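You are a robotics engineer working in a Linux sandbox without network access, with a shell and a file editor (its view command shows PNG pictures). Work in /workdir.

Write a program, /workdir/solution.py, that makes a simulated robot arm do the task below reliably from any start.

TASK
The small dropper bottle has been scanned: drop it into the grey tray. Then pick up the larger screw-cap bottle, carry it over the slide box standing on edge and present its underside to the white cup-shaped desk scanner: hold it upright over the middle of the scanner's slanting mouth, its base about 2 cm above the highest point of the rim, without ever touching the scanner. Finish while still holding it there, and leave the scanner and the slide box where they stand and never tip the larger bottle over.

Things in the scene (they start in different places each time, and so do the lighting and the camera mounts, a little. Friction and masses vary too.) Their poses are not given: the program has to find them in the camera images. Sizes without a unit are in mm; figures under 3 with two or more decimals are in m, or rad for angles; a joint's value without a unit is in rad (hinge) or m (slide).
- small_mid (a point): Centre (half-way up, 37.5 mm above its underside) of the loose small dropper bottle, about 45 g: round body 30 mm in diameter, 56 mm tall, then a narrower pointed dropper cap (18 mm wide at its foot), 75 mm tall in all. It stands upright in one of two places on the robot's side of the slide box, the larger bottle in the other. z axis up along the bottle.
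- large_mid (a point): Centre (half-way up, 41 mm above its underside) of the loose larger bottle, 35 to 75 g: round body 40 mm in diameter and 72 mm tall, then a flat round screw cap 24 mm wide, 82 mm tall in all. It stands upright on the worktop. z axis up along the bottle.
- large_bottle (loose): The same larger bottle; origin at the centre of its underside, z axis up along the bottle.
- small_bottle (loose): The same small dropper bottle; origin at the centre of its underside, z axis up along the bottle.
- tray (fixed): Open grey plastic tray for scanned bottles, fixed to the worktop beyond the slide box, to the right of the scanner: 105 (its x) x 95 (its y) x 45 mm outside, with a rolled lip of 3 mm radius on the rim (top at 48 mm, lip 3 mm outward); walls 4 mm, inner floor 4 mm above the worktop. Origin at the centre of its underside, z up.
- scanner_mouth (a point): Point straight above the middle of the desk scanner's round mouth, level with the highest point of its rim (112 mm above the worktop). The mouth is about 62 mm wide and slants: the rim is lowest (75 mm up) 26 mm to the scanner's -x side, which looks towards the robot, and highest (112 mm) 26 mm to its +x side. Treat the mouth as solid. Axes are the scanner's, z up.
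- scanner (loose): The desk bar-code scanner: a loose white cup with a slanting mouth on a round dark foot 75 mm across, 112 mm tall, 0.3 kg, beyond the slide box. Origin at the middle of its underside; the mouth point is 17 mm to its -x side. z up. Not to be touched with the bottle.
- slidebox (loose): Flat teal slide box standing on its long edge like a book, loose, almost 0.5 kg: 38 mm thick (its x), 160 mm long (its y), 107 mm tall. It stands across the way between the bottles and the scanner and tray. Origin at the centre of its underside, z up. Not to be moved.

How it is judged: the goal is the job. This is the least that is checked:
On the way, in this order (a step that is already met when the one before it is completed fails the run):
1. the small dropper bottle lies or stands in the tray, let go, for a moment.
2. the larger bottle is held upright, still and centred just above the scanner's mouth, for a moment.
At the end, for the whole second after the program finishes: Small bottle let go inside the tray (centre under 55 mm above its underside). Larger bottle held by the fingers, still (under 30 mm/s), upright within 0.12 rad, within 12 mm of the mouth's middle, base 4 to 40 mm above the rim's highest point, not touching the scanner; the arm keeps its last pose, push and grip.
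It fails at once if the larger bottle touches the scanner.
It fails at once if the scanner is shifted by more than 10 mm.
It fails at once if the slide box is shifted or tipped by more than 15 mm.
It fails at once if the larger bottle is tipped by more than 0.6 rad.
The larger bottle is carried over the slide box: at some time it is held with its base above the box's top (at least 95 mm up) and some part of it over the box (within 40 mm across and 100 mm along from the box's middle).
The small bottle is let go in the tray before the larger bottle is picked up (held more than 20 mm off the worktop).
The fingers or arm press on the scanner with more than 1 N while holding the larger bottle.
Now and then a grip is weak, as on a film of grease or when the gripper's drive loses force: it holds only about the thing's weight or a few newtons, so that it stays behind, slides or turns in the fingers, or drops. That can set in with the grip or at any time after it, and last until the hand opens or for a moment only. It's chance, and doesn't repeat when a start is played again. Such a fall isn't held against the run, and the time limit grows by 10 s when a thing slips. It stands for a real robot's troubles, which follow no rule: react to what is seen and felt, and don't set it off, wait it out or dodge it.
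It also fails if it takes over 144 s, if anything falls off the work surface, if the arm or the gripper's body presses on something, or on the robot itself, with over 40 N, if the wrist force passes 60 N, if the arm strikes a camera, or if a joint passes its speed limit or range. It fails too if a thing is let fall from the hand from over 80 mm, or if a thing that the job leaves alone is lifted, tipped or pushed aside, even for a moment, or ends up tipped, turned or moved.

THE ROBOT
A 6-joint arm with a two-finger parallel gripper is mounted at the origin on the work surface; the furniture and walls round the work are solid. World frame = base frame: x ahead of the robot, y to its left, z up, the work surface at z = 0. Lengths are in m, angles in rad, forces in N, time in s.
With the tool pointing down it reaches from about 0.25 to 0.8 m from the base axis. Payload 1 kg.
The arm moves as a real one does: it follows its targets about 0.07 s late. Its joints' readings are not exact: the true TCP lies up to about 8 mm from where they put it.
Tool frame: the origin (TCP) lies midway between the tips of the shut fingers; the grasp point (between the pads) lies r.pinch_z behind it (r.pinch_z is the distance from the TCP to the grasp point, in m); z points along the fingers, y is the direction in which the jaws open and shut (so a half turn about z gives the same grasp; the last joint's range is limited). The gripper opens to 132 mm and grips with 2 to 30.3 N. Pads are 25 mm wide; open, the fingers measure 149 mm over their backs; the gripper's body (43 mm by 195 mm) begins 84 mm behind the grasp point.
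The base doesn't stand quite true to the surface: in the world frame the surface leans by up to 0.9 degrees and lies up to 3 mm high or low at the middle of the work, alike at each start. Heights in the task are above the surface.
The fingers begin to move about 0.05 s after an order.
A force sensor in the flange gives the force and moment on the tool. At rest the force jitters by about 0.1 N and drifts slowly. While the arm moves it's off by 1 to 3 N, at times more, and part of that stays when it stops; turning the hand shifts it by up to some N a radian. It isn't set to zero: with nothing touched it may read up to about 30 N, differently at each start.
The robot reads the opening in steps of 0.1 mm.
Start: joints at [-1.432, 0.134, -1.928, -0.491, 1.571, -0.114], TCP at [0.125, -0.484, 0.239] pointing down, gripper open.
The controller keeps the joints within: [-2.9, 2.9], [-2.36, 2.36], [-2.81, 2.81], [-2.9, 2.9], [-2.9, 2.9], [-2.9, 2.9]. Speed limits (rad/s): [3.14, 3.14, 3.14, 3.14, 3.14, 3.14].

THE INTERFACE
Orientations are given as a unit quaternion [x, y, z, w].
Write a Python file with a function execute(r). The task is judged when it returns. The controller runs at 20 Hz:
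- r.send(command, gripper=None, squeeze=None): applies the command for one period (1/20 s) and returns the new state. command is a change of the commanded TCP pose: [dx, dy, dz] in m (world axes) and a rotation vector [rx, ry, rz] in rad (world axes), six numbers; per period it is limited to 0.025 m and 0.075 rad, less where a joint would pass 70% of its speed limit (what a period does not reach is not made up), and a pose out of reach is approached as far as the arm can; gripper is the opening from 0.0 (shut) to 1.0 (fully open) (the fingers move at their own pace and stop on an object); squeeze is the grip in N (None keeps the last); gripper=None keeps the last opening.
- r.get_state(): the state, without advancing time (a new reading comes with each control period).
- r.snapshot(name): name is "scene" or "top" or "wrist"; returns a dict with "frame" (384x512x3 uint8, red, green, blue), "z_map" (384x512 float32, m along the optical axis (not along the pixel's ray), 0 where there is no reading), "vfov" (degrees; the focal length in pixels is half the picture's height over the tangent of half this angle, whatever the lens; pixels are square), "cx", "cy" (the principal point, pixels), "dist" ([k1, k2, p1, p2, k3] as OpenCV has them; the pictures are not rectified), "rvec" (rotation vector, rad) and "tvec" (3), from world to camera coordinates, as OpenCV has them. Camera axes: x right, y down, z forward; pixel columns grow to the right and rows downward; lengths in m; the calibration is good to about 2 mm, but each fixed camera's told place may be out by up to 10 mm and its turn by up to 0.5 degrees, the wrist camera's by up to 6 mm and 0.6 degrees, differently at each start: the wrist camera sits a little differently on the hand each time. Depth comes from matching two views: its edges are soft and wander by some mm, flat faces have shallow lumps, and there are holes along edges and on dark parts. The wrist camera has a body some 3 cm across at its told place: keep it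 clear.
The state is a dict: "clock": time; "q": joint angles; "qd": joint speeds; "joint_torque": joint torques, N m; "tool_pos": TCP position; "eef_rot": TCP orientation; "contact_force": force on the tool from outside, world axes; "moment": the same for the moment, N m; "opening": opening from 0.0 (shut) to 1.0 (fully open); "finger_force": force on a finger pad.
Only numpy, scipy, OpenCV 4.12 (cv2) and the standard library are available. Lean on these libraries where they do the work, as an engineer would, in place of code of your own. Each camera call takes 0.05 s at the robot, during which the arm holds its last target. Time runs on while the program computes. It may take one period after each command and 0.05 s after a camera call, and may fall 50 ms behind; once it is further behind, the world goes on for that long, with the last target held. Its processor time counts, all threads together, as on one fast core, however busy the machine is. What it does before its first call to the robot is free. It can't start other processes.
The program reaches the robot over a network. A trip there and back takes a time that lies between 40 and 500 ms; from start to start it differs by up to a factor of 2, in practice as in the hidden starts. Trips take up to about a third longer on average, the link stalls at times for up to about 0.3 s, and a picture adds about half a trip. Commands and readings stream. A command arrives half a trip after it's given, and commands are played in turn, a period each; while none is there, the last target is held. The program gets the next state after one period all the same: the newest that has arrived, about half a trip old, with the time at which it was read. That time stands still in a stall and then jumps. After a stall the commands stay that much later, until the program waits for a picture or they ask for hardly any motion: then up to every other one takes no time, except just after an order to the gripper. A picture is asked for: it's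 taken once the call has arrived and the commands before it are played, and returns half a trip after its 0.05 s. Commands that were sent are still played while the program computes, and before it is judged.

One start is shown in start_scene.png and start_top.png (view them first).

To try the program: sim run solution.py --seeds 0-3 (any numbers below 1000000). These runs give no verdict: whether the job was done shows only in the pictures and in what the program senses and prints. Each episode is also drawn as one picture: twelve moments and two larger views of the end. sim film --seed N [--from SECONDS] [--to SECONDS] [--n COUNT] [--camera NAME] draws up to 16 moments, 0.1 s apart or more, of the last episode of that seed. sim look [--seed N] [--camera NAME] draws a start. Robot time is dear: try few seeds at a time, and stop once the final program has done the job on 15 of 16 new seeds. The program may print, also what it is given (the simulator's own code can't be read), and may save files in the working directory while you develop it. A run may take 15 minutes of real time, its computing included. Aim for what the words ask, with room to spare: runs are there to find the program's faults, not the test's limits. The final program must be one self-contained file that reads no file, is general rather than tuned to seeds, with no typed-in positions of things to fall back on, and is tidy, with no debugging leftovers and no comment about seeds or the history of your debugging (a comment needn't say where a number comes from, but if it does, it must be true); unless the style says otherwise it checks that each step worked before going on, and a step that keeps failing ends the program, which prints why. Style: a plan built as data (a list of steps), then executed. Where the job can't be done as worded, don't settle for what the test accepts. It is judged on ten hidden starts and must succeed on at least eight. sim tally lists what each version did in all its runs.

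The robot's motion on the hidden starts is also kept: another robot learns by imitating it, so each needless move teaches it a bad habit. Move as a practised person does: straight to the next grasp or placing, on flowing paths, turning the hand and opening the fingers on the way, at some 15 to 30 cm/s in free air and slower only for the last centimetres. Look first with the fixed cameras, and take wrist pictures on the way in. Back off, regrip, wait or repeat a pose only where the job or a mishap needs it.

View /workdir/start_scene.png

View /workdir/start_top.png

```bash
cd /workdir; ls -la; sim --help; sim run --help; sim film --help; sim look --help; nproc; python3 -c "import matplotlib; print('mpl')"; python3 --version
```

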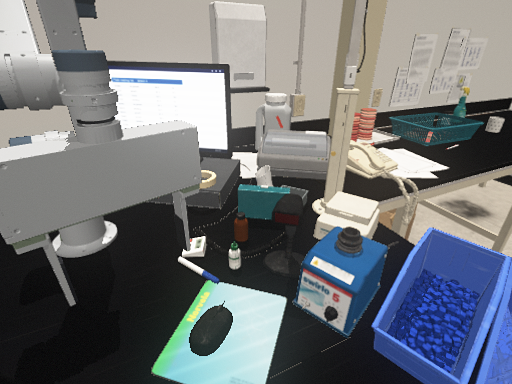

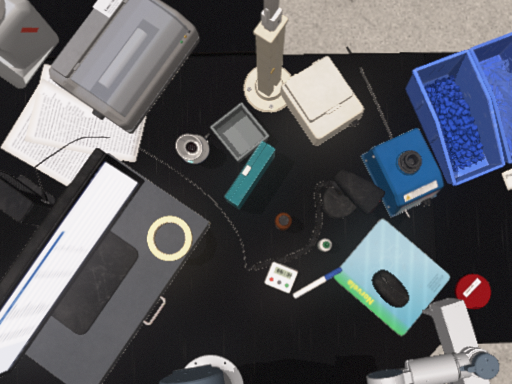

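```text
total 632
drwxr-xr-x  3 agent agent   4096 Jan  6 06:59 .
drwxr-xr-x 23 root  root    4096 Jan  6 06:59 ..
drwxr-xr-x  2 agent agent   4096 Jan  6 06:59 pics
-rw-r--r--  1 agent agent 305618 Jan  1  1970 start_scene.png
-rw-r--r--  1 agent agent 324134 Jan  1  1970 start_top.png
usage: sim [-h] {run,look,film,tally} ...

positional arguments:
  {run,look,film,tally}

options:
  -h, --help            show this help message and exit
usage: sim run [-h] [--seeds SEEDS] [--film] program

positional arguments:
  program

options:
  -h, --help     show this help message and exit
  --seeds SEEDS
  --film
usage: sim film [-h] [--seed SEED] [--from START] [--to STOP] [--n N]
                [--camera CAMERA]

options:
  -h, --help       show this help message and exit
  --seed SEED
  --from START
  --to STOP
  --n N
  --camera CAMERA
usage: sim look [-h] [--seed SEED] [--camera CAMERA]

options:
  -h, --help       show this help message and exit
  --seed SEED
  --camera CAMERA
4
Python 3.13.15
Traceback (most recent call last):
  File "<string>", line 1, in <module>
    import matplotlib; print('mpl')
    ^^^^^^^^^^^^^^^^^
ModuleNotFoundError: No module named 'matplotlib'
```

```bash
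cd /workdir; mkdir -p dev data; cat > dev/cap.py <<'E'
import pickle, time, numpy as np, os
def execute(r):
    s=r.get_state(); print(s, r.pinch_z, [a for a in dir(r) if not a.startswith('_')])
    d={'state':s}
    for n in ('top','scene','wrist','top'):
        k=n if n not in d else n+'2'
        d[k]=r.snapshot(n); print(n, r.get_state()['clock'], {a:b for a,b in d[k].items() if a not in('frame','z_map')})
    i=len([f for f in os.listdir('data') if f.startswith('cap')])
    pickle.dump(d,open('data/cap_%d.pkl'%(time.time_ns()%10**12),'wb'))
E
time sim run dev/cap.py --seeds 0-5; ls data pics
```

```text
seed 0: ran (3.47 s)
  peaks (forces smoothed over 0.04 s; joint_speed as a share of its limit): {'wrist_N': 0.03, 'joint_speed': 0.0}
  printed:
    {'clock': 0.0, 'q': array([-1.43179471,  0.13446862, -1.92832465, -0.49062592,  1.57080231,
           -0.1138036 ]), 'qd': array([ 0.00069212, -0.00058734,  0.00274139, -0.0016234 , -0.00129791,
           -0.00012206]), 'joint_torque': array([-1.21465114e-01, -1.68382703e+01,  1.26875106e+01, -1.94354238e+00,
           -5.52770150e-03,  1.76350495e-03]), 'tool_pos': array([ 0.1250121 , -0.48388957,  0.23804441]), 'eef_rot': array([ 7.90607486e-01, -6.12322900e-01, -4.88707358e-04, -4.80727204e-04]), 'contact_force': array([ 2.88093411,  5.38069382, -9.00268105]), 'moment': array([ 0.184875  , -0.01129269,  0.05341469]), 'finger_force': 0.0, 'opening': 1.0002883156297422} 0.0115 ['Unreachable', 'get_state', 'pinch_z', 'send', 'snapshot']
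    top 0.3833 {'vfov': 37.444717278065816, 'cx': 256.26281331470534, 'cy': 188.23937816516934, 'dist': array([-0.07317842,  0.        ,  0.        ,  0.        ,  0.        ]), 'rvec': array([ 2.14609725, -2.14719607,  0.14579309]), 'tvec': array([-0.10936791,  0.49910275,  1.33812446])}
    scene 0.9167 {'vfov': 68.13405906740978, 'cx': 261.6596170913655, 'cy': 188.83043574604744, 'dist': array([0.01267702, 0.        , 0.        , 0.        , 0.        ]), 'rvec': array([ 1.97985114, -0.44533328,  0.24208881]), 'tvec': array([-0.47764655,  0.12425424,  0.82897992])}
    wrist 1.4417 {'vfov': 52.79664006418884, 'cx': 256.01081466288394, 'cy': 193.2768939790238, 'dist': array([-0.09004152,  0.        ,  0.        ,  0.        ,  0.        ]), 'rvec': array([-0.38620508,  3.05370407,  0.4248209 ]), 'tvec': array([0.00934036, 0.44583092, 0.53389275])}
    top 2.0083 {'vfov': 37.444717278065816, 'cx': 256.26281331470534, 'cy': 188.23937816516934, 'dist': array([-0.07317842,  0.        ,  0.        ,  0.        ,  0.        ]), 'rvec': array([ 2.14609725, -2.14719607,  0.14579309]), 'tvec': array([-0.10936791,  0.49910275,  1.33812446])}
seed 1: ran (4.61 s)
  peaks (forces smoothed over 0.04 s; joint_speed as a share of its limit): {'wrist_N': 0.03, 'joint_speed': 0.0}
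  printed:
    {'clock': 0.0, 'q': array([-1.43179302,  0.13447017, -1.92832701, -0.49062761,  1.57080279,
           -0.11379911]), 'qd': array([-0.00038177,  0.00016967,  0.00297043, -0.00104172,  0.00169038,
            0.00123293]), 'joint_torque': array([-1.20525341e-01, -1.68439531e+01,  1.26896555e+01, -1.94289880e+00,
           -7.38828798e-04,  4.06569113e-03]), 'tool_pos': array([ 0.12501295, -0.48388881,  0.23804285]), 'eef_rot': array([ 7.90606631e-01, -6.12324002e-01, -4.89340116e-04, -4.81675698e-04]), 'contact_force': array([ 0.758048  , -5.24112737, -2.32447292]), 'moment': array([0.02153621, 0.00159248, 0.01816698]), 'finger_force': 0.0, 'opening': 1.0002883156297422} 0.0115 ['Unreachable', 'get_state', 'pinch_z', 'send', 'snapshot']
    top 0.5583 {'vfov': 37.444717278065816, 'cx': 256.26281331470534, 'cy': 188.23937816516934, 'dist': array([-0.07317842,  0.        ,  0.        ,  0.        ,  0.        ]), 'rvec': array([ 2.13916245, -2.18088391,  0.12166207]), 'tvec': array([-0.11294377,  0.46274191,  1.34248689])}
    scene 1.3833 {'vfov': 68.13405906740978, 'cx': 261.6596170913655, 'cy': 188.83043574604744, 'dist': array([0.01267702, 0.        , 0.        , 0.        , 0.        ]), 'rvec': array([ 1.98769725, -0.43487401,  0.27490943]), 'tvec': array([-0.50376782,  0.12095023,  0.79713851])}
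    wrist 2.2167 {'vfov': 52.79664006418884, 'cx': 256.01081466288394, 'cy': 193.2768939790238, 'dist': array([-0.09004152,  0.        ,  0.        ,  0.        ,  0.        ]), 'rvec': array([-0.38620492,  3.05370465,  0.42482076]), 'tvec': array([0.00935112, 0.44583268, 0.53389076])}
    top 3.0583 {'vfov': 37.444717278065816, 'cx': 256.26281331470534, 'cy': 188.23937816516934, 'dist': array([-0.07317842,  0.        ,  0.        ,  0.        ,  0.        ]), 'rvec': array([ 2.13916245, -2.18088391,  0.12166207]), 'tvec': array([-0.11294377,  0.46274191,  1.34248689])}
seed 2: ran (4.13 s)
  peaks (forces smoothed over 0.04 s; joint_speed as a share of its limit): {'wrist_N': 0.03, 'joint_speed': 0.0}
  printed:
    {'clock': 0.0, 'q': array([-1.43179074,  0.13447023, -1.92832592, -0.49062608,  1.57080095,
           -0.11379775]), 'qd': array([-0.00057542, -0.0007999 ,  0.00528406, -0.00041679,  0.00093791,
           -0.00126394]), 'joint_torque': array([-1.21449546e-01, -1.68477732e+01,  1.26873413e+01, -1.94362878e+00,
           -5.13447081e-03, -3.09165928e-03]), 'tool_pos': array([ 0.12501367, -0.48388866,  0.23804307]), 'eef_rot': array([ 7.90606914e-01, -6.12323637e-01, -4.90162770e-04, -4.81188046e-04]), 'contact_force': array([-0.21679882, -1.90547775, -7.75554531]), 'moment': array([ 0.03498119, -0.11768237,  0.02930908]), 'finger_force': 0.0, 'opening': 1.0002883156297422} 0.0115 ['Unreachable', 'get_state', 'pinch_z', 'send', 'snapshot']
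    top 0.4583 {'vfov': 37.444717278065816, 'cx': 256.26281331470534, 'cy': 188.23937816516934, 'dist': array([-0.07317842,  0.        ,  0.        ,  0.        ,  0.        ]), 'rvec': array([ 2.11093855, -2.1768875 ,  0.13545401]), 'tvec': array([-0.10569748,  0.48830761,  1.36710702])}
    scene 1.1833 {'vfov': 68.13405906740978, 'cx': 261.6596170913655, 'cy': 188.83043574604744, 'dist': array([0.01267702, 0.        , 0.        , 0.        , 0.        ]), 'rvec': array([ 1.99984211, -0.42284357,  0.27294791]), 'tvec': array([-0.48469981,  0.10237205,  0.82639437])}
    wrist 1.875 {'vfov': 52.79664006418884, 'cx': 256.01081466288394, 'cy': 193.2768939790238, 'dist': array([-0.09004152,  0.        ,  0.        ,  0.        ,  0.        ]), 'rvec': array([-0.38620506,  3.05370459,  0.42482063]), 'tvec': array([0.00936574, 0.44583179, 0.53388655])}
    top 2.6167 {'vfov': 37.444717278065816, 'cx': 256.26281331470534, 'cy': 188.23937816516934, 'dist': array([-0.07317842,  0.        ,  0.        ,  0.        ,  0.        ]), 'rvec': array([ 2.11093855, -2.1768875 ,  0.13545401]), 'tvec': array([-0.10569748,  0.48830761,  1.36710702])}
seed 3: ran (3.34 s)
  peaks (forces smoothed over 0.04 s; joint_speed as a share of its limit): {'wrist_N': 0.03, 'joint_speed': 0.0}
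  printed:
    {'clock': 0.0, 'q': array([-1.43179238,  0.13446993, -1.92832761, -0.49062627,  1.57080508,
           -0.11380001]), 'qd': array([-0.00083116,  0.00067183,  0.00446648, -0.00010766, -0.00030983,
           -0.00089926]), 'joint_torque': array([-1.25076686e-01, -1.68541912e+01,  1.26863650e+01, -1.93876682e+00,
           -3.08945681e-03, -5.91441088e-04]), 'tool_pos': array([ 0.12501367, -0.48388816,  0.23804249]), 'eef_rot': array([ 7.90607099e-01, -6.12323397e-01, -4.89149515e-04, -4.83083401e-04]), 'contact_force': array([2.57363333, 0.06848998, 0.39433351]), 'moment': array([-0.00984994, -0.03188909,  0.02699587]), 'finger_force': 0.0, 'opening': 1.0002883156297422} 0.0115 ['Unreachable', 'get_state', 'pinch_z', 'send', 'snapshot']
    top 0.35 {'vfov': 37.444717278065816, 'cx': 256.26281331470534, 'cy': 188.23937816516934, 'dist': array([-0.07317842,  0.        ,  0.        ,  0.        ,  0.        ]), 'rvec': array([ 2.14056151, -2.16802922,  0.12487627]), 'tvec': array([-0.11936955,  0.47959976,  1.36629715])}
    scene 0.8583 {'vfov': 68.13405906740978, 'cx': 261.6596170913655, 'cy': 188.83043574604744, 'dist': array([0.01267702, 0.        , 0.        , 0.        , 0.        ]), 'rvec': array([ 1.99943079, -0.37826608,  0.27792544]), 'tvec': array([-0.47945766,  0.10597693,  0.82122973])}
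    wrist 1.3833 {'vfov': 52.79664006418884, 'cx': 256.01081466288394, 'cy': 193.2768939790238, 'dist': array([-0.09004152,  0.        ,  0.        ,  0.        ,  0.        ]), 'rvec': array([-0.38620504,  3.05370457,  0.42482043]), 'tvec': array([0.00934796, 0.44583393, 0.5338921 ])}
    top 1.8833 {'vfov': 37.444717278065816, 'cx': 256.26281331470534, 'cy': 188.23937816516934, 'dist': array([-0.07317842,  0.        ,  0.        ,  0.        ,  0.        ]), 'rvec': array([ 2.14056151, -2.16802922,  0.12487627]), 'tvec': array([-0.11936955,  0.47959976,  1.36629715])}
seed 4: ran (3.44 s)
  peaks (forces smoothed over 0.04 s; joint_speed as a share of its limit): {'wrist_N': 0.03, 'joint_speed': 0.0}
  printed:
    {'clock': 0.0, 'q': array([-1.43179262,  0.13447025, -1.9283264 , -0.49062491,  1.57080315,
           -0.11380012]), 'qd': array([-0.00025416,  0.00026365,  0.00385482, -0.00167026, -0.0007198 ,
            0.00024733]), 'joint_torque': array([-1.22205323e-01, -1.68511356e+01,  1.26863456e+01, -1.94191021e+00,
           -9.01012926e-03, -2.34145095e-03]), 'tool_pos': array([ 0.12501316, -0.4838884 ,  0.23804267]), 'eef_rot': array([ 7.90607062e-01, -6.12323445e-01, -4.89988269e-04, -4.82554976e-04]), 'contact_force': array([-6.49460231, -0.61491332, -1.92329575]), 'moment': array([-0.03128748,  0.17826096,  0.06392906]), 'finger_force': 0.0, 'opening': 1.0002883156297422} 0.0115 ['Unreachable', 'get_state', 'pinch_z', 'send', 'snapshot']
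    top 0.375 {'vfov': 37.444717278065816, 'cx': 256.26281331470534, 'cy': 188.23937816516934, 'dist': array([-0.07317842,  0.        ,  0.        ,  0.        ,  0.        ]), 'rvec': array([ 2.10914148, -2.18548556,  0.15282701]), 'tvec': array([-0.11283196,  0.50207619,  1.32384188])}
    scene 0.8917 {'vfov': 68.13405906740978, 'cx': 261.6596170913655, 'cy': 188.83043574604744, 'dist': array([0.01267702, 0.        , 0.        , 0.        , 0.        ]), 'rvec': array([ 2.02957202, -0.43526412,  0.26842891]), 'tvec': array([-0.49311428,  0.10817916,  0.81333301])}
    wrist 1.425 {'vfov': 52.79664006418884, 'cx': 256.01081466288394, 'cy': 193.2768939790238, 'dist': array([-0.09004152,  0.        ,  0.        ,  0.        ,  0.        ]), 'rvec': array([-0.38620498,  3.05370482,  0.42482085]), 'tvec': array([0.0093508 , 0.4458323 , 0.53389067])}
    top 1.95 {'vfov': 37.444717278065816, 'cx': 256.26281331470534, 'cy': 188.23937816516934, 'dist': array([-0.07317842,  0.        ,  0.        ,  0.        ,  0.        ]), 'rvec': array([ 2.10914148, -2.18548556,  0.15282701]), 'tvec': array([-0.11283196,  0.50207619,  1.32384188])}
seed 5: ran (4.62 s)
  peaks (forces smoothed over 0.04 s; joint_speed as a share of its limit): {'wrist_N': 0.03, 'joint_speed': 0.0}
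  printed:
    {'clock': 0.0, 'q': array([-1.43179225,  0.13446845, -1.92832684, -0.49062886,  1.57080347,
           -0.11380225]), 'qd': array([ 0.00033754,  0.00153484,  0.00353944, -0.00236312,  0.00047556,
           -0.00014648]), 'joint_torque': array([-1.21776660e-01, -1.68590783e+01,  1.26820049e+01, -1.93991278e+00,
           -1.01732649e-02,  2.04762765e-03]), 'tool_pos': array([ 0.12501351, -0.48388905,  0.23804398]), 'eef_rot': array([ 7.90607827e-01, -6.12322459e-01, -4.87977627e-04, -4.80820130e-04]), 'contact_force': array([ 1.1661918 , -6.30508997, -1.25637221]), 'moment': array([-0.43739099, -0.04269001, -0.20204266]), 'finger_force': 0.0, 'opening': 1.0002883156297422} 0.0115 ['Unreachable', 'get_state', 'pinch_z', 'send', 'snapshot']
    top 0.5583 {'vfov': 37.444717278065816, 'cx': 256.26281331470534, 'cy': 188.23937816516934, 'dist': array([-0.07317842,  0.        ,  0.        ,  0.        ,  0.        ]), 'rvec': array([ 2.11802115, -2.16688483,  0.15596669]), 'tvec': array([-0.11452051,  0.48957309,  1.35534024])}
    scene 1.3667 {'vfov': 68.13405906740978, 'cx': 261.6596170913655, 'cy': 188.83043574604744, 'dist': array([0.01267702, 0.        , 0.        , 0.        , 0.        ]), 'rvec': array([ 1.96195496, -0.45455896,  0.27800384]), 'tvec': array([-0.49707588,  0.14937743,  0.78408908])}
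    wrist 2.1917 {'vfov': 52.79664006418884, 'cx': 256.01081466288394, 'cy': 193.2768939790238, 'dist': array([-0.09004152,  0.        ,  0.        ,  0.        ,  0.        ]), 'rvec': array([-0.3862051 ,  3.0537041 ,  0.42482065]), 'tvec': array([0.00935882, 0.44583128, 0.53388804])}
    top 3.0417 {'vfov': 37.444717278065816, 'cx': 256.26281331470534, 'cy': 188.23937816516934, 'dist': array([-0.07317842,  0.        ,  0.        ,  0.        ,  0.        ]), 'rvec': array([ 2.11802115, -2.16688483,  0.15596669]), 'tvec': array([-0.11452051,  0.48957309,  1.35534024])}
6 run
data:
cap_770386766785.pkl
cap_770528082473.pkl
cap_770769280984.pkl
cap_770991659721.pkl
cap_775783031572.pkl
cap_776257711667.pkl

pics:

real	0m13.402s
user	0m0.030s
sys	0m0.013s
```

```bash
cd /workdir; cat > dev/u.py <<'E'
import pickle,glob,numpy as np,cv2
from scipy.spatial.transform import Rotation as R
def K(s):
    f=192/np.tan(np.radians(s['vfov'])/2); return np.array([[f,0,s['cx']],[0,f,s['cy']],[0,0,1]])
def cloud(s):
    v,u=np.mgrid[:384,:512]
    n=cv2.undistortPoints(np.stack([u,v],-1).reshape(-1,1,2).astype(np.float64),K(s),s['dist']).reshape(384,512,2)
    z=s['z_map'];P=np.dstack([n*z[...,None],z])
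    Rm=R.from_rotvec(s['rvec']).as_matrix()
    W=(P-s['tvec'])@Rm; W[z==0]=np.nan
    return W
def hm(W,lo=-0.02,hi=0.15):
    h=np.nan_to_num((W[...,2]-lo)/(hi-lo)).clip(0,1)
    c=cv2.applyColorMap((h*255).astype(np.uint8),cv2.COLORMAP_TURBO); c[np.isnan(W[...,2])]=0; return c
caps=[pickle.load(open(f,'rb')) for f in sorted(glob.glob('data/cap*'))]
E
cat > dev/v1.py <<'E'
from u import *
rows=[]
for d in caps:
    s=d['top'];W=cloud(s)
    a=s['frame'][70:300,140:420,::-1];b=hm(W)[70:300,140:420]
    rows.append(cv2.resize(np.hstack([a,b]),None,fx=1.8,fy=1.8,interpolation=cv2.INTER_NEAREST))
    for n in('top','scene','wrist'):
        s=d[n];Rm=R.from_rotvec(s['rvec']).as_matrix();print(n,-Rm.T@s['tvec'],Rm[2])
    s=d['wrist'];Rm=R.from_rotvec(s['rvec']).as_matrix();T=R.from_quat(d['state']['eef_rot']).as_matrix()
    print(T.T@(-Rm.T@s['tvec']-d['state']['tool_pos']),T.T@Rm.T)
cv2.imwrite('pics/a.png',np.vstack([np.hstack(rows[i:i+2]) for i in(0,2,4)]))
d=caps[0]
cv2.imwrite('pics/b.png',cv2.resize(np.vstack([np.hstack([d[n]['frame'][...,::-1],hm(cloud(d[n]),hi=.3)]) for n in('top','scene','wrist')]),None,fx=1.5,fy=1.5))
E
python3 dev/v1.py
```

View /workdir/pics/a.png

View /workdir/pics/b.png

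```text
top [ 0.30649792 -0.13470911  1.41384066] [ 0.12293524  0.00661794 -0.99239263]
scene [ 0.16552017 -0.81746574  0.46891564] [ 0.35603762  0.82566973 -0.43761479]
wrist [ 0.15202428 -0.55422406  0.39194432] [-0.06776339  0.26438113 -0.96203469]
[ 0.074646   -0.00858505 -0.15400246] [[-1.22411990e-03 -9.62405714e-01 -2.71613225e-01]
 [ 9.99999250e-01 -1.17066716e-03 -3.58827212e-04]
 [ 2.73686753e-05 -2.71613461e-01  9.62406425e-01]]
top [ 0.30725706 -0.11579115  1.39421213] [ 0.13969608  0.0044925  -0.99018424]
scene [ 0.1606836  -0.83291056  0.45960182] [ 0.36101167  0.82486135 -0.4350567 ]
wrist [ 0.15201649 -0.55422341  0.39194554] [-0.06776385  0.2643814  -0.96203458]
[ 0.07464302 -0.00857897 -0.1540015 ] [[-1.22525820e-03 -9.62404632e-01 -2.71617053e-01]
 [ 9.99999249e-01 -1.17099599e-03 -3.61852519e-04]
 [ 3.01860600e-05 -2.71617292e-01  9.62405344e-01]]
top [ 0.29166784 -0.13456859  1.41965455] [ 0.13795934  0.00993052 -0.99038811]
scene [ 0.15470134 -0.83001636  0.46420031] [ 0.36970399  0.8150663  -0.44607834]
wrist [ 0.1520406  -0.55421623  0.39193951] [-0.06776335  0.26438125 -0.96203466]
[ 0.07464213 -0.00860234 -0.15399704] [[-1.22350701e-03 -9.62405487e-01 -2.71614030e-01]
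 [ 9.99999251e-01 -1.16890841e-03 -3.62802418e-04]
 [ 3.16711149e-05 -2.71614271e-01  9.62406196e-01]]
top [ 0.30214555 -0.12492377  1.38645574] [ 0.11564724  0.00223795 -0.99328783]
scene [ 0.17859311 -0.8133509   0.45869989] [ 0.37738688  0.81610516 -0.43766598]
wrist [ 0.15202688 -0.55422186  0.39194327] [-0.0677633   0.26438134 -0.96203464]
[ 0.07464427 -0.00858872 -0.15400096] [[-1.22268635e-03 -9.62405277e-01 -2.71614777e-01]
 [ 9.99999252e-01 -1.16858900e-03 -3.60912659e-04]
 [ 2.99382067e-05 -2.71615016e-01  9.62405986e-01]]
top [ 0.30519553 -0.12726572  1.38131386] [ 0.14164226 -0.00245674 -0.98991486]
scene [ 0.17146581 -0.80796164  0.48391371] [ 0.36663967  0.80047691 -0.47414352]
wrist [ 0.1520264  -0.55422159  0.39194328] [-0.06776312  0.2643814  -0.96203463]
[ 0.07464392 -0.00858799 -0.1540013 ] [[-1.22409369e-03 -9.62405842e-01 -2.71612771e-01]
 [ 9.99999250e-01 -1.17005129e-03 -3.60912999e-04]
 [ 2.95439061e-05 -2.71613009e-01  9.62406553e-01]]
top [ 0.28063191 -0.12799968  1.41230511] [ 0.14818651  0.00168489 -0.988958  ]
scene [ 0.16949721 -0.80272058  0.45946065] [ 0.39093738  0.81956566 -0.41890346]
wrist [ 0.15203413 -0.55421786  0.39194101] [-0.06776383  0.26438124 -0.96203463]
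[ 0.07464237 -0.00859601 -0.15399732] [[-1.22636327e-03 -9.62404391e-01 -2.71617899e-01]
 [ 9.99999248e-01 -1.17234762e-03 -3.61131729e-04]
 [ 2.91241623e-05 -2.71618138e-01  9.62405105e-01]]
```

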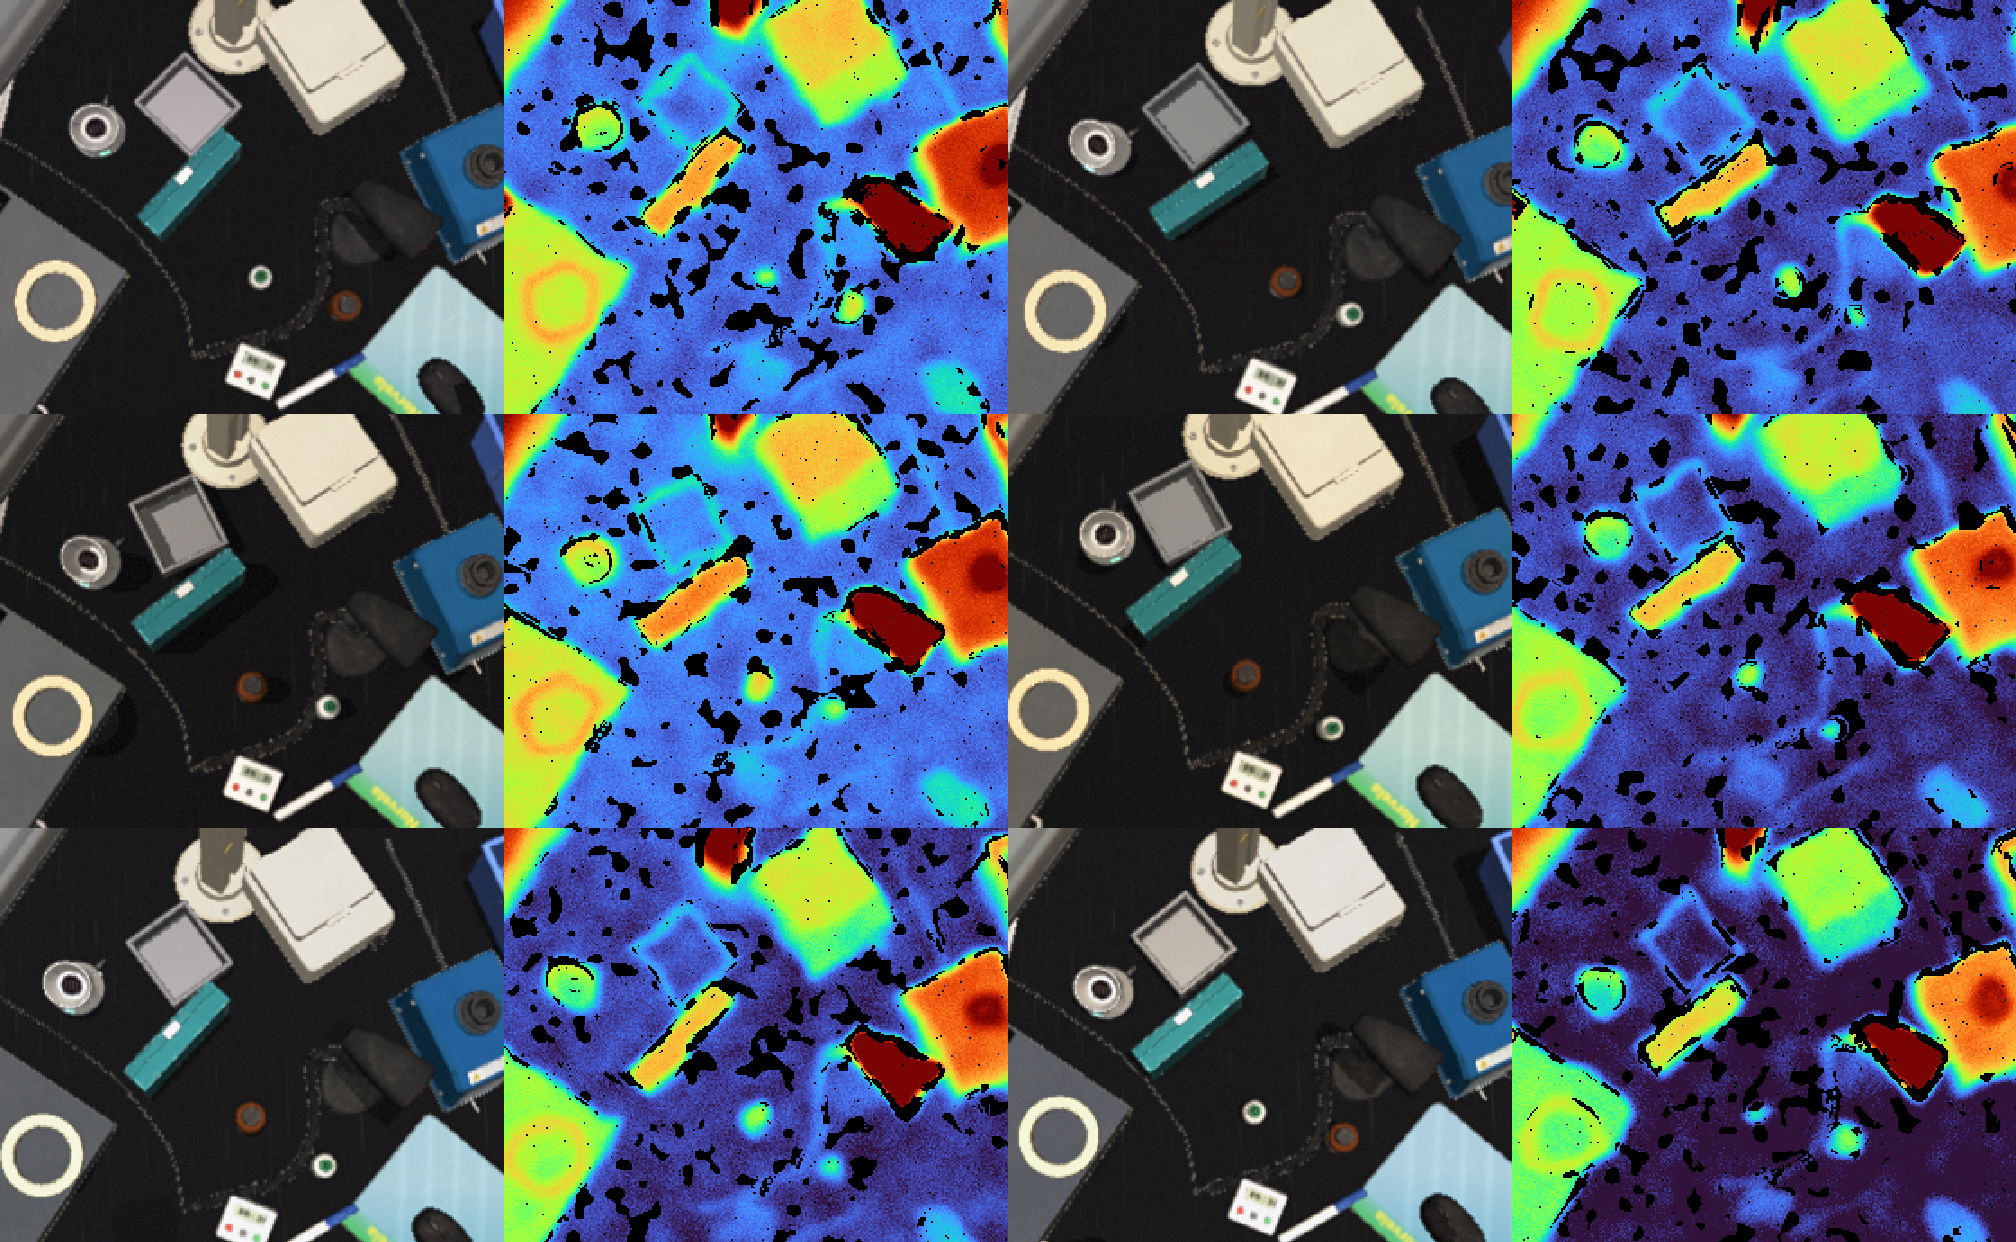

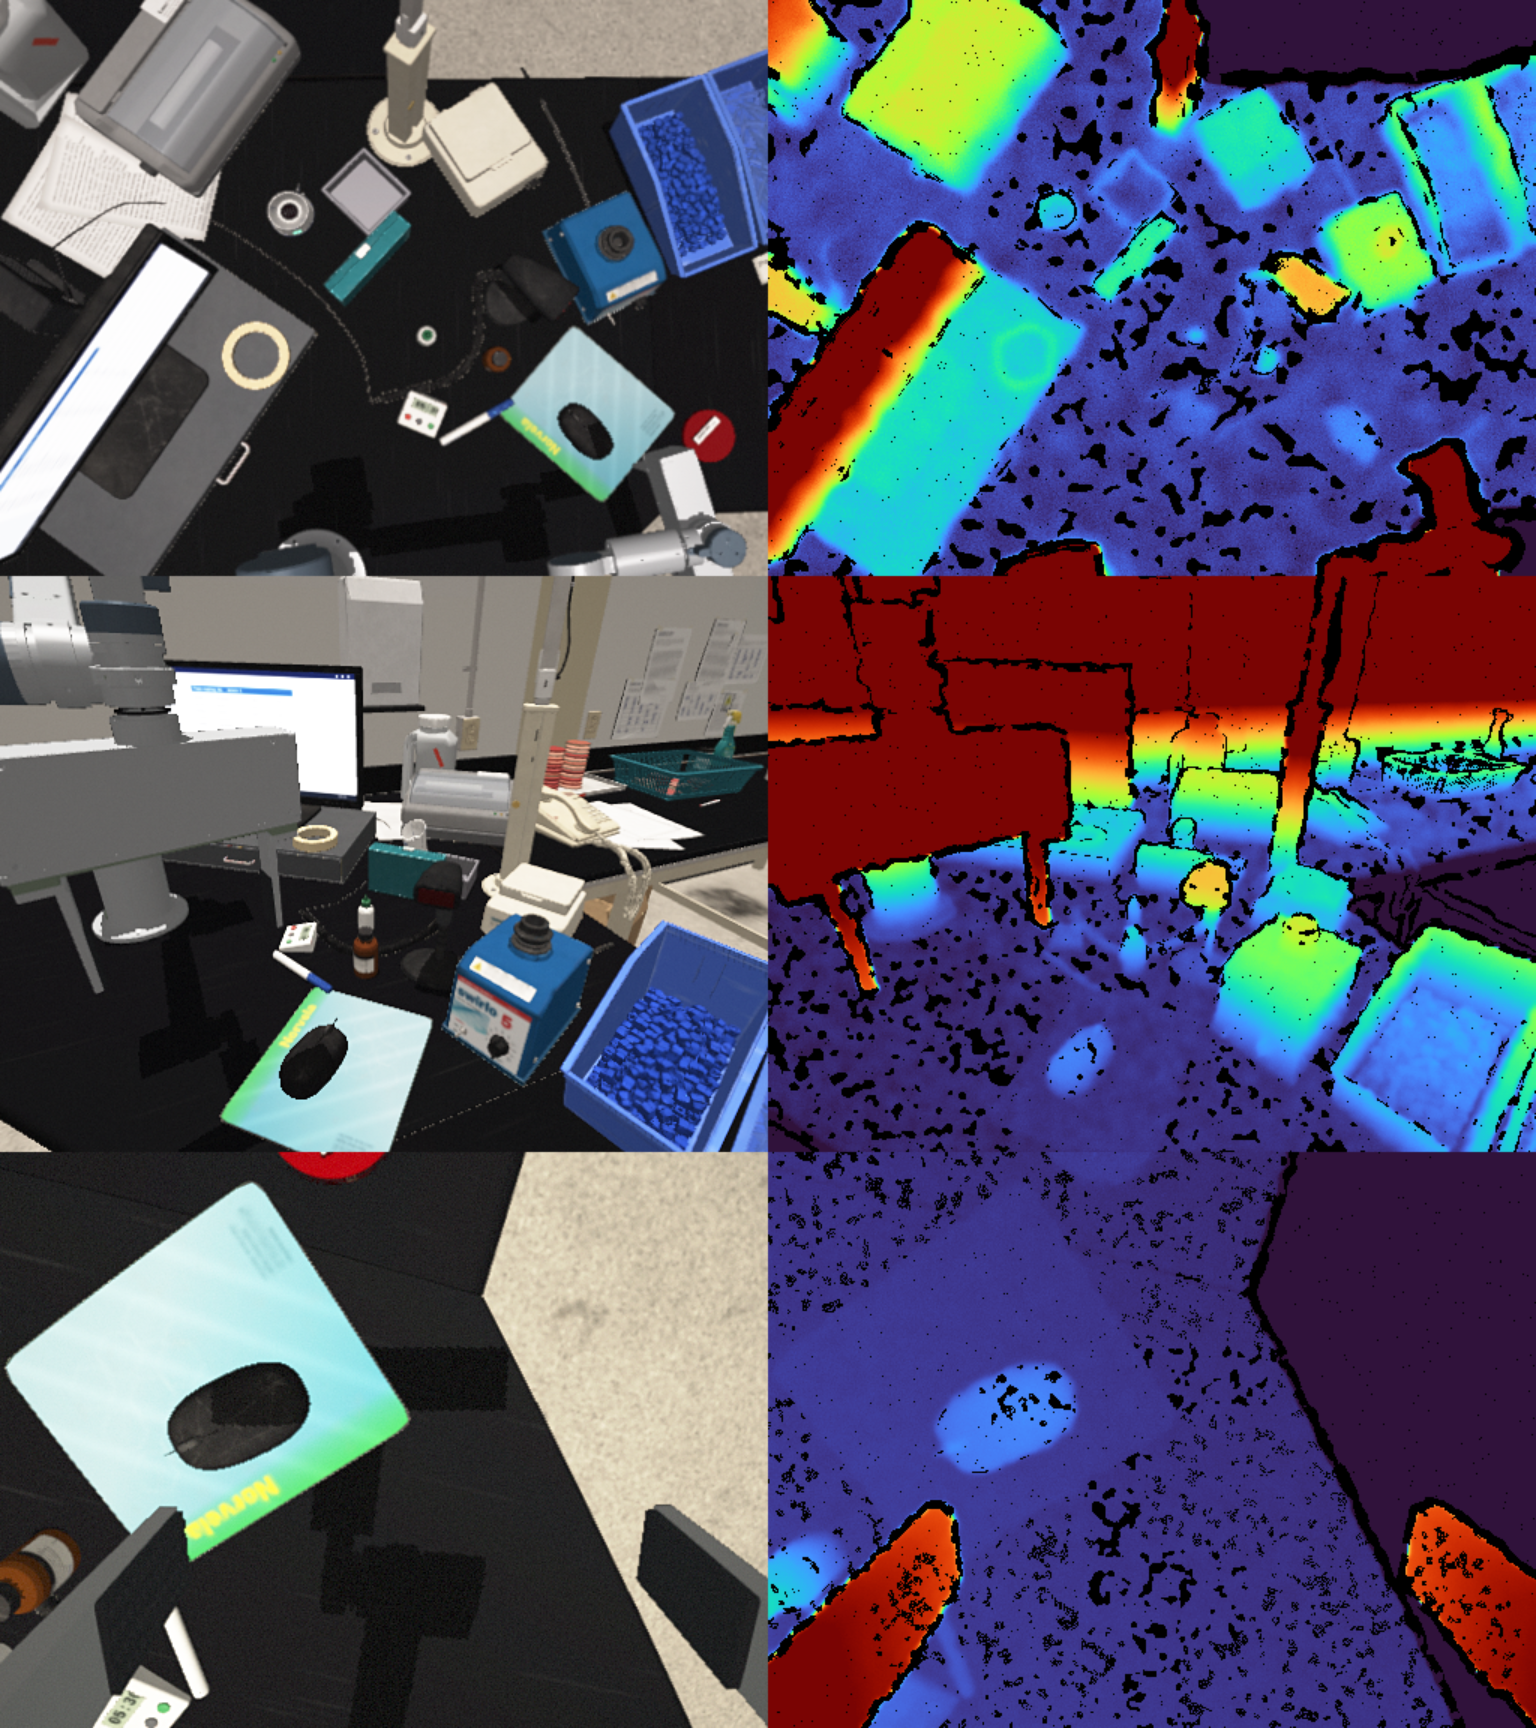

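```bash
cd /workdir; cat > dev/v2.py <<'E'
from u import *
d=caps[0]
def ortho(views,x0=0.0,x1=.8,y0=-.6,y1=.3,res=.001):
    nx,ny=int((x1-x0)/res),int((y1-y0)/res)
    H=np.full((nx,ny),-1.);C=np.zeros((nx,ny,3),np.uint8)
    for s in views:
        W=cloud(s).reshape(-1,3);c=s['frame'].reshape(-1,3);ok=np.isfinite(W[:,0]);W=W[ok];c=c[ok]
        o=np.argsort(W[:,2]);W=W[o];c=c[o]
        for p,cc in zip(W,c):
            i=int((x1-p[0])/res);j=int((y1-p[1])/res)
            if 1<=i<nx-2 and 1<=j<ny-2: H[i-1:i+2,j-1:j+2]=p[2];C[i-1:i+2,j-1:j+2]=cc[::-1]
    h=cv2.applyColorMap((((H+.02)/.32).clip(0,1)*255).astype(np.uint8),cv2.COLORMAP_TURBO)
    for im in(h,C):
        for x in np.arange(0,.81,.1): cv2.line(im,(0,int((x1-x)/res)),(ny,int((x1-x)/res)),(255,255,255));cv2.putText(im,'%.1f'%x,(0,int((x1-x)/res)),0,.5,(0,255,255))
        for y in np.arange(-.6,.31,.1): cv2.line(im,(int((y1-y)/res),0),(int((y1-y)/res),nx),(255,255,255));cv2.putText(im,'%.1f'%y,(int((y1-y)/res),15),0,.5,(0,255,255))
    return np.hstack([C,h]),H
im,H=ortho([d['top']]);cv2.imwrite('pics/a.png',im)
print((H[200:600:20,300:720:20]*1000).astype(int))
ims=[cv2.resize(d['scene']['frame'][150:290,190:340,::-1],None,fx=4,fy=4,interpolation=cv2.INTER_CUBIC) for d in caps]
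cv2.imwrite('pics/b.png',np.vstack([np.hstack(ims[:3]),np.hstack(ims[3:])]))
E
python3 -c "
import numpy as np;np.set_printoptions(linewidth=200)
import sys;sys.path.insert(0,'dev');exec(open('dev/v2.py').read())"
```

View /workdir/pics/a.png

View /workdir/pics/b.png

```text
[[-1000 -1000 -1000    31    17     7    11 -1000     7     5     0    -6     0     4    61    22     5    -6 -1000     1     4]
 [   36     6     3    10    31    25    55 -1000 -1000     2    -4   -14     1     8     8 -1000 -1000     3     3     4     6]
 [-1000     3     2     1     6    64    93    95    81     9     6    -2 -1000 -1000 -1000     5     3     5     8     0    39]
 [-1000     0     7     4    34    89   106    86     2     0     0    -5    -2     5     3     5     5     7    11     0    58]
 [   -5 -1000     5    21 -1000    97    97 -1000     2     0     8     4 -1000     1     7     4 -1000 -1000 -1000 -1000 -1000]
 [    5     5 -1000    72    93   102 -1000 -1000 -1000    -1    -1    -1 -1000    -1    19 -1000 -1000 -1000 -1000 -1000    35]
 [    6    23    80   100    83    19 -1000     4     8     5    -1     0     1     0    38    56   189   195 -1000 -1000 -1000]
 [    2     6    87   102     8     2     3 -1000    10     4     0     0    -2    12    17    14   191   200   198   184 -1000]
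 [    5 -1000     9     8     6     2     0     1     7     2     3     0 -1000     5 -1000    12     9   198   196   202   182]
 [   16     1     2     4     6     2 -1000     6     3    -2     0     3 -1000     2    20 -1000    13     8   194   187 -1000]
 [   64     0    -3     0     2 -1000    -1     7     5    20    39     2 -1000     3    19 -1000     0    -2    -3     0     1]
 [   57    -1     2 -1000     7 -1000     8    -1    10    14    26    -1    -2    -2    14 -1000 -1000 -1000 -1000    -1    -6]
 [    9     5 -1000 -1000     8     7     2    -3    -3     5     3    -1     0    12 -1000    68    46 -1000 -1000     0    -2]
 [    4     7     1     1 -1000     0    -6    -4 -1000 -1000 -1000     2     3    16     6    81    41     1    -6     5     4]
 [-1000     3     9     0    -2     3    -2    -3 -1000    -2     9     4     9    -1    -3     3     1 -1000     4    10     6]
 [    3     0     5     1     1     0    10    12    15    16 -1000     4    -3 -1000 -1000    -3    -7     0    10     6     4]
 [-1000     5     0     0    -3    -2     6     1    17    24    21     8    -1 -1000 -1000    -6    10     6    11     5     1]
 [-1000     5     1    -4    -3    -1     0 -1000    15    18    23    16 -1000     0     7     7     5     7     3     8     7]
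 [    1 -1000    -5    -2 -1000     2     4     0     7    12    19 -1000    14     8     5    -2 -1000     0     1     3     9]
 [    4     3    -3     0     4     3     9     8     3     2    11     7     4     3     3    -5    -1 -1000     7     7     5]]
```

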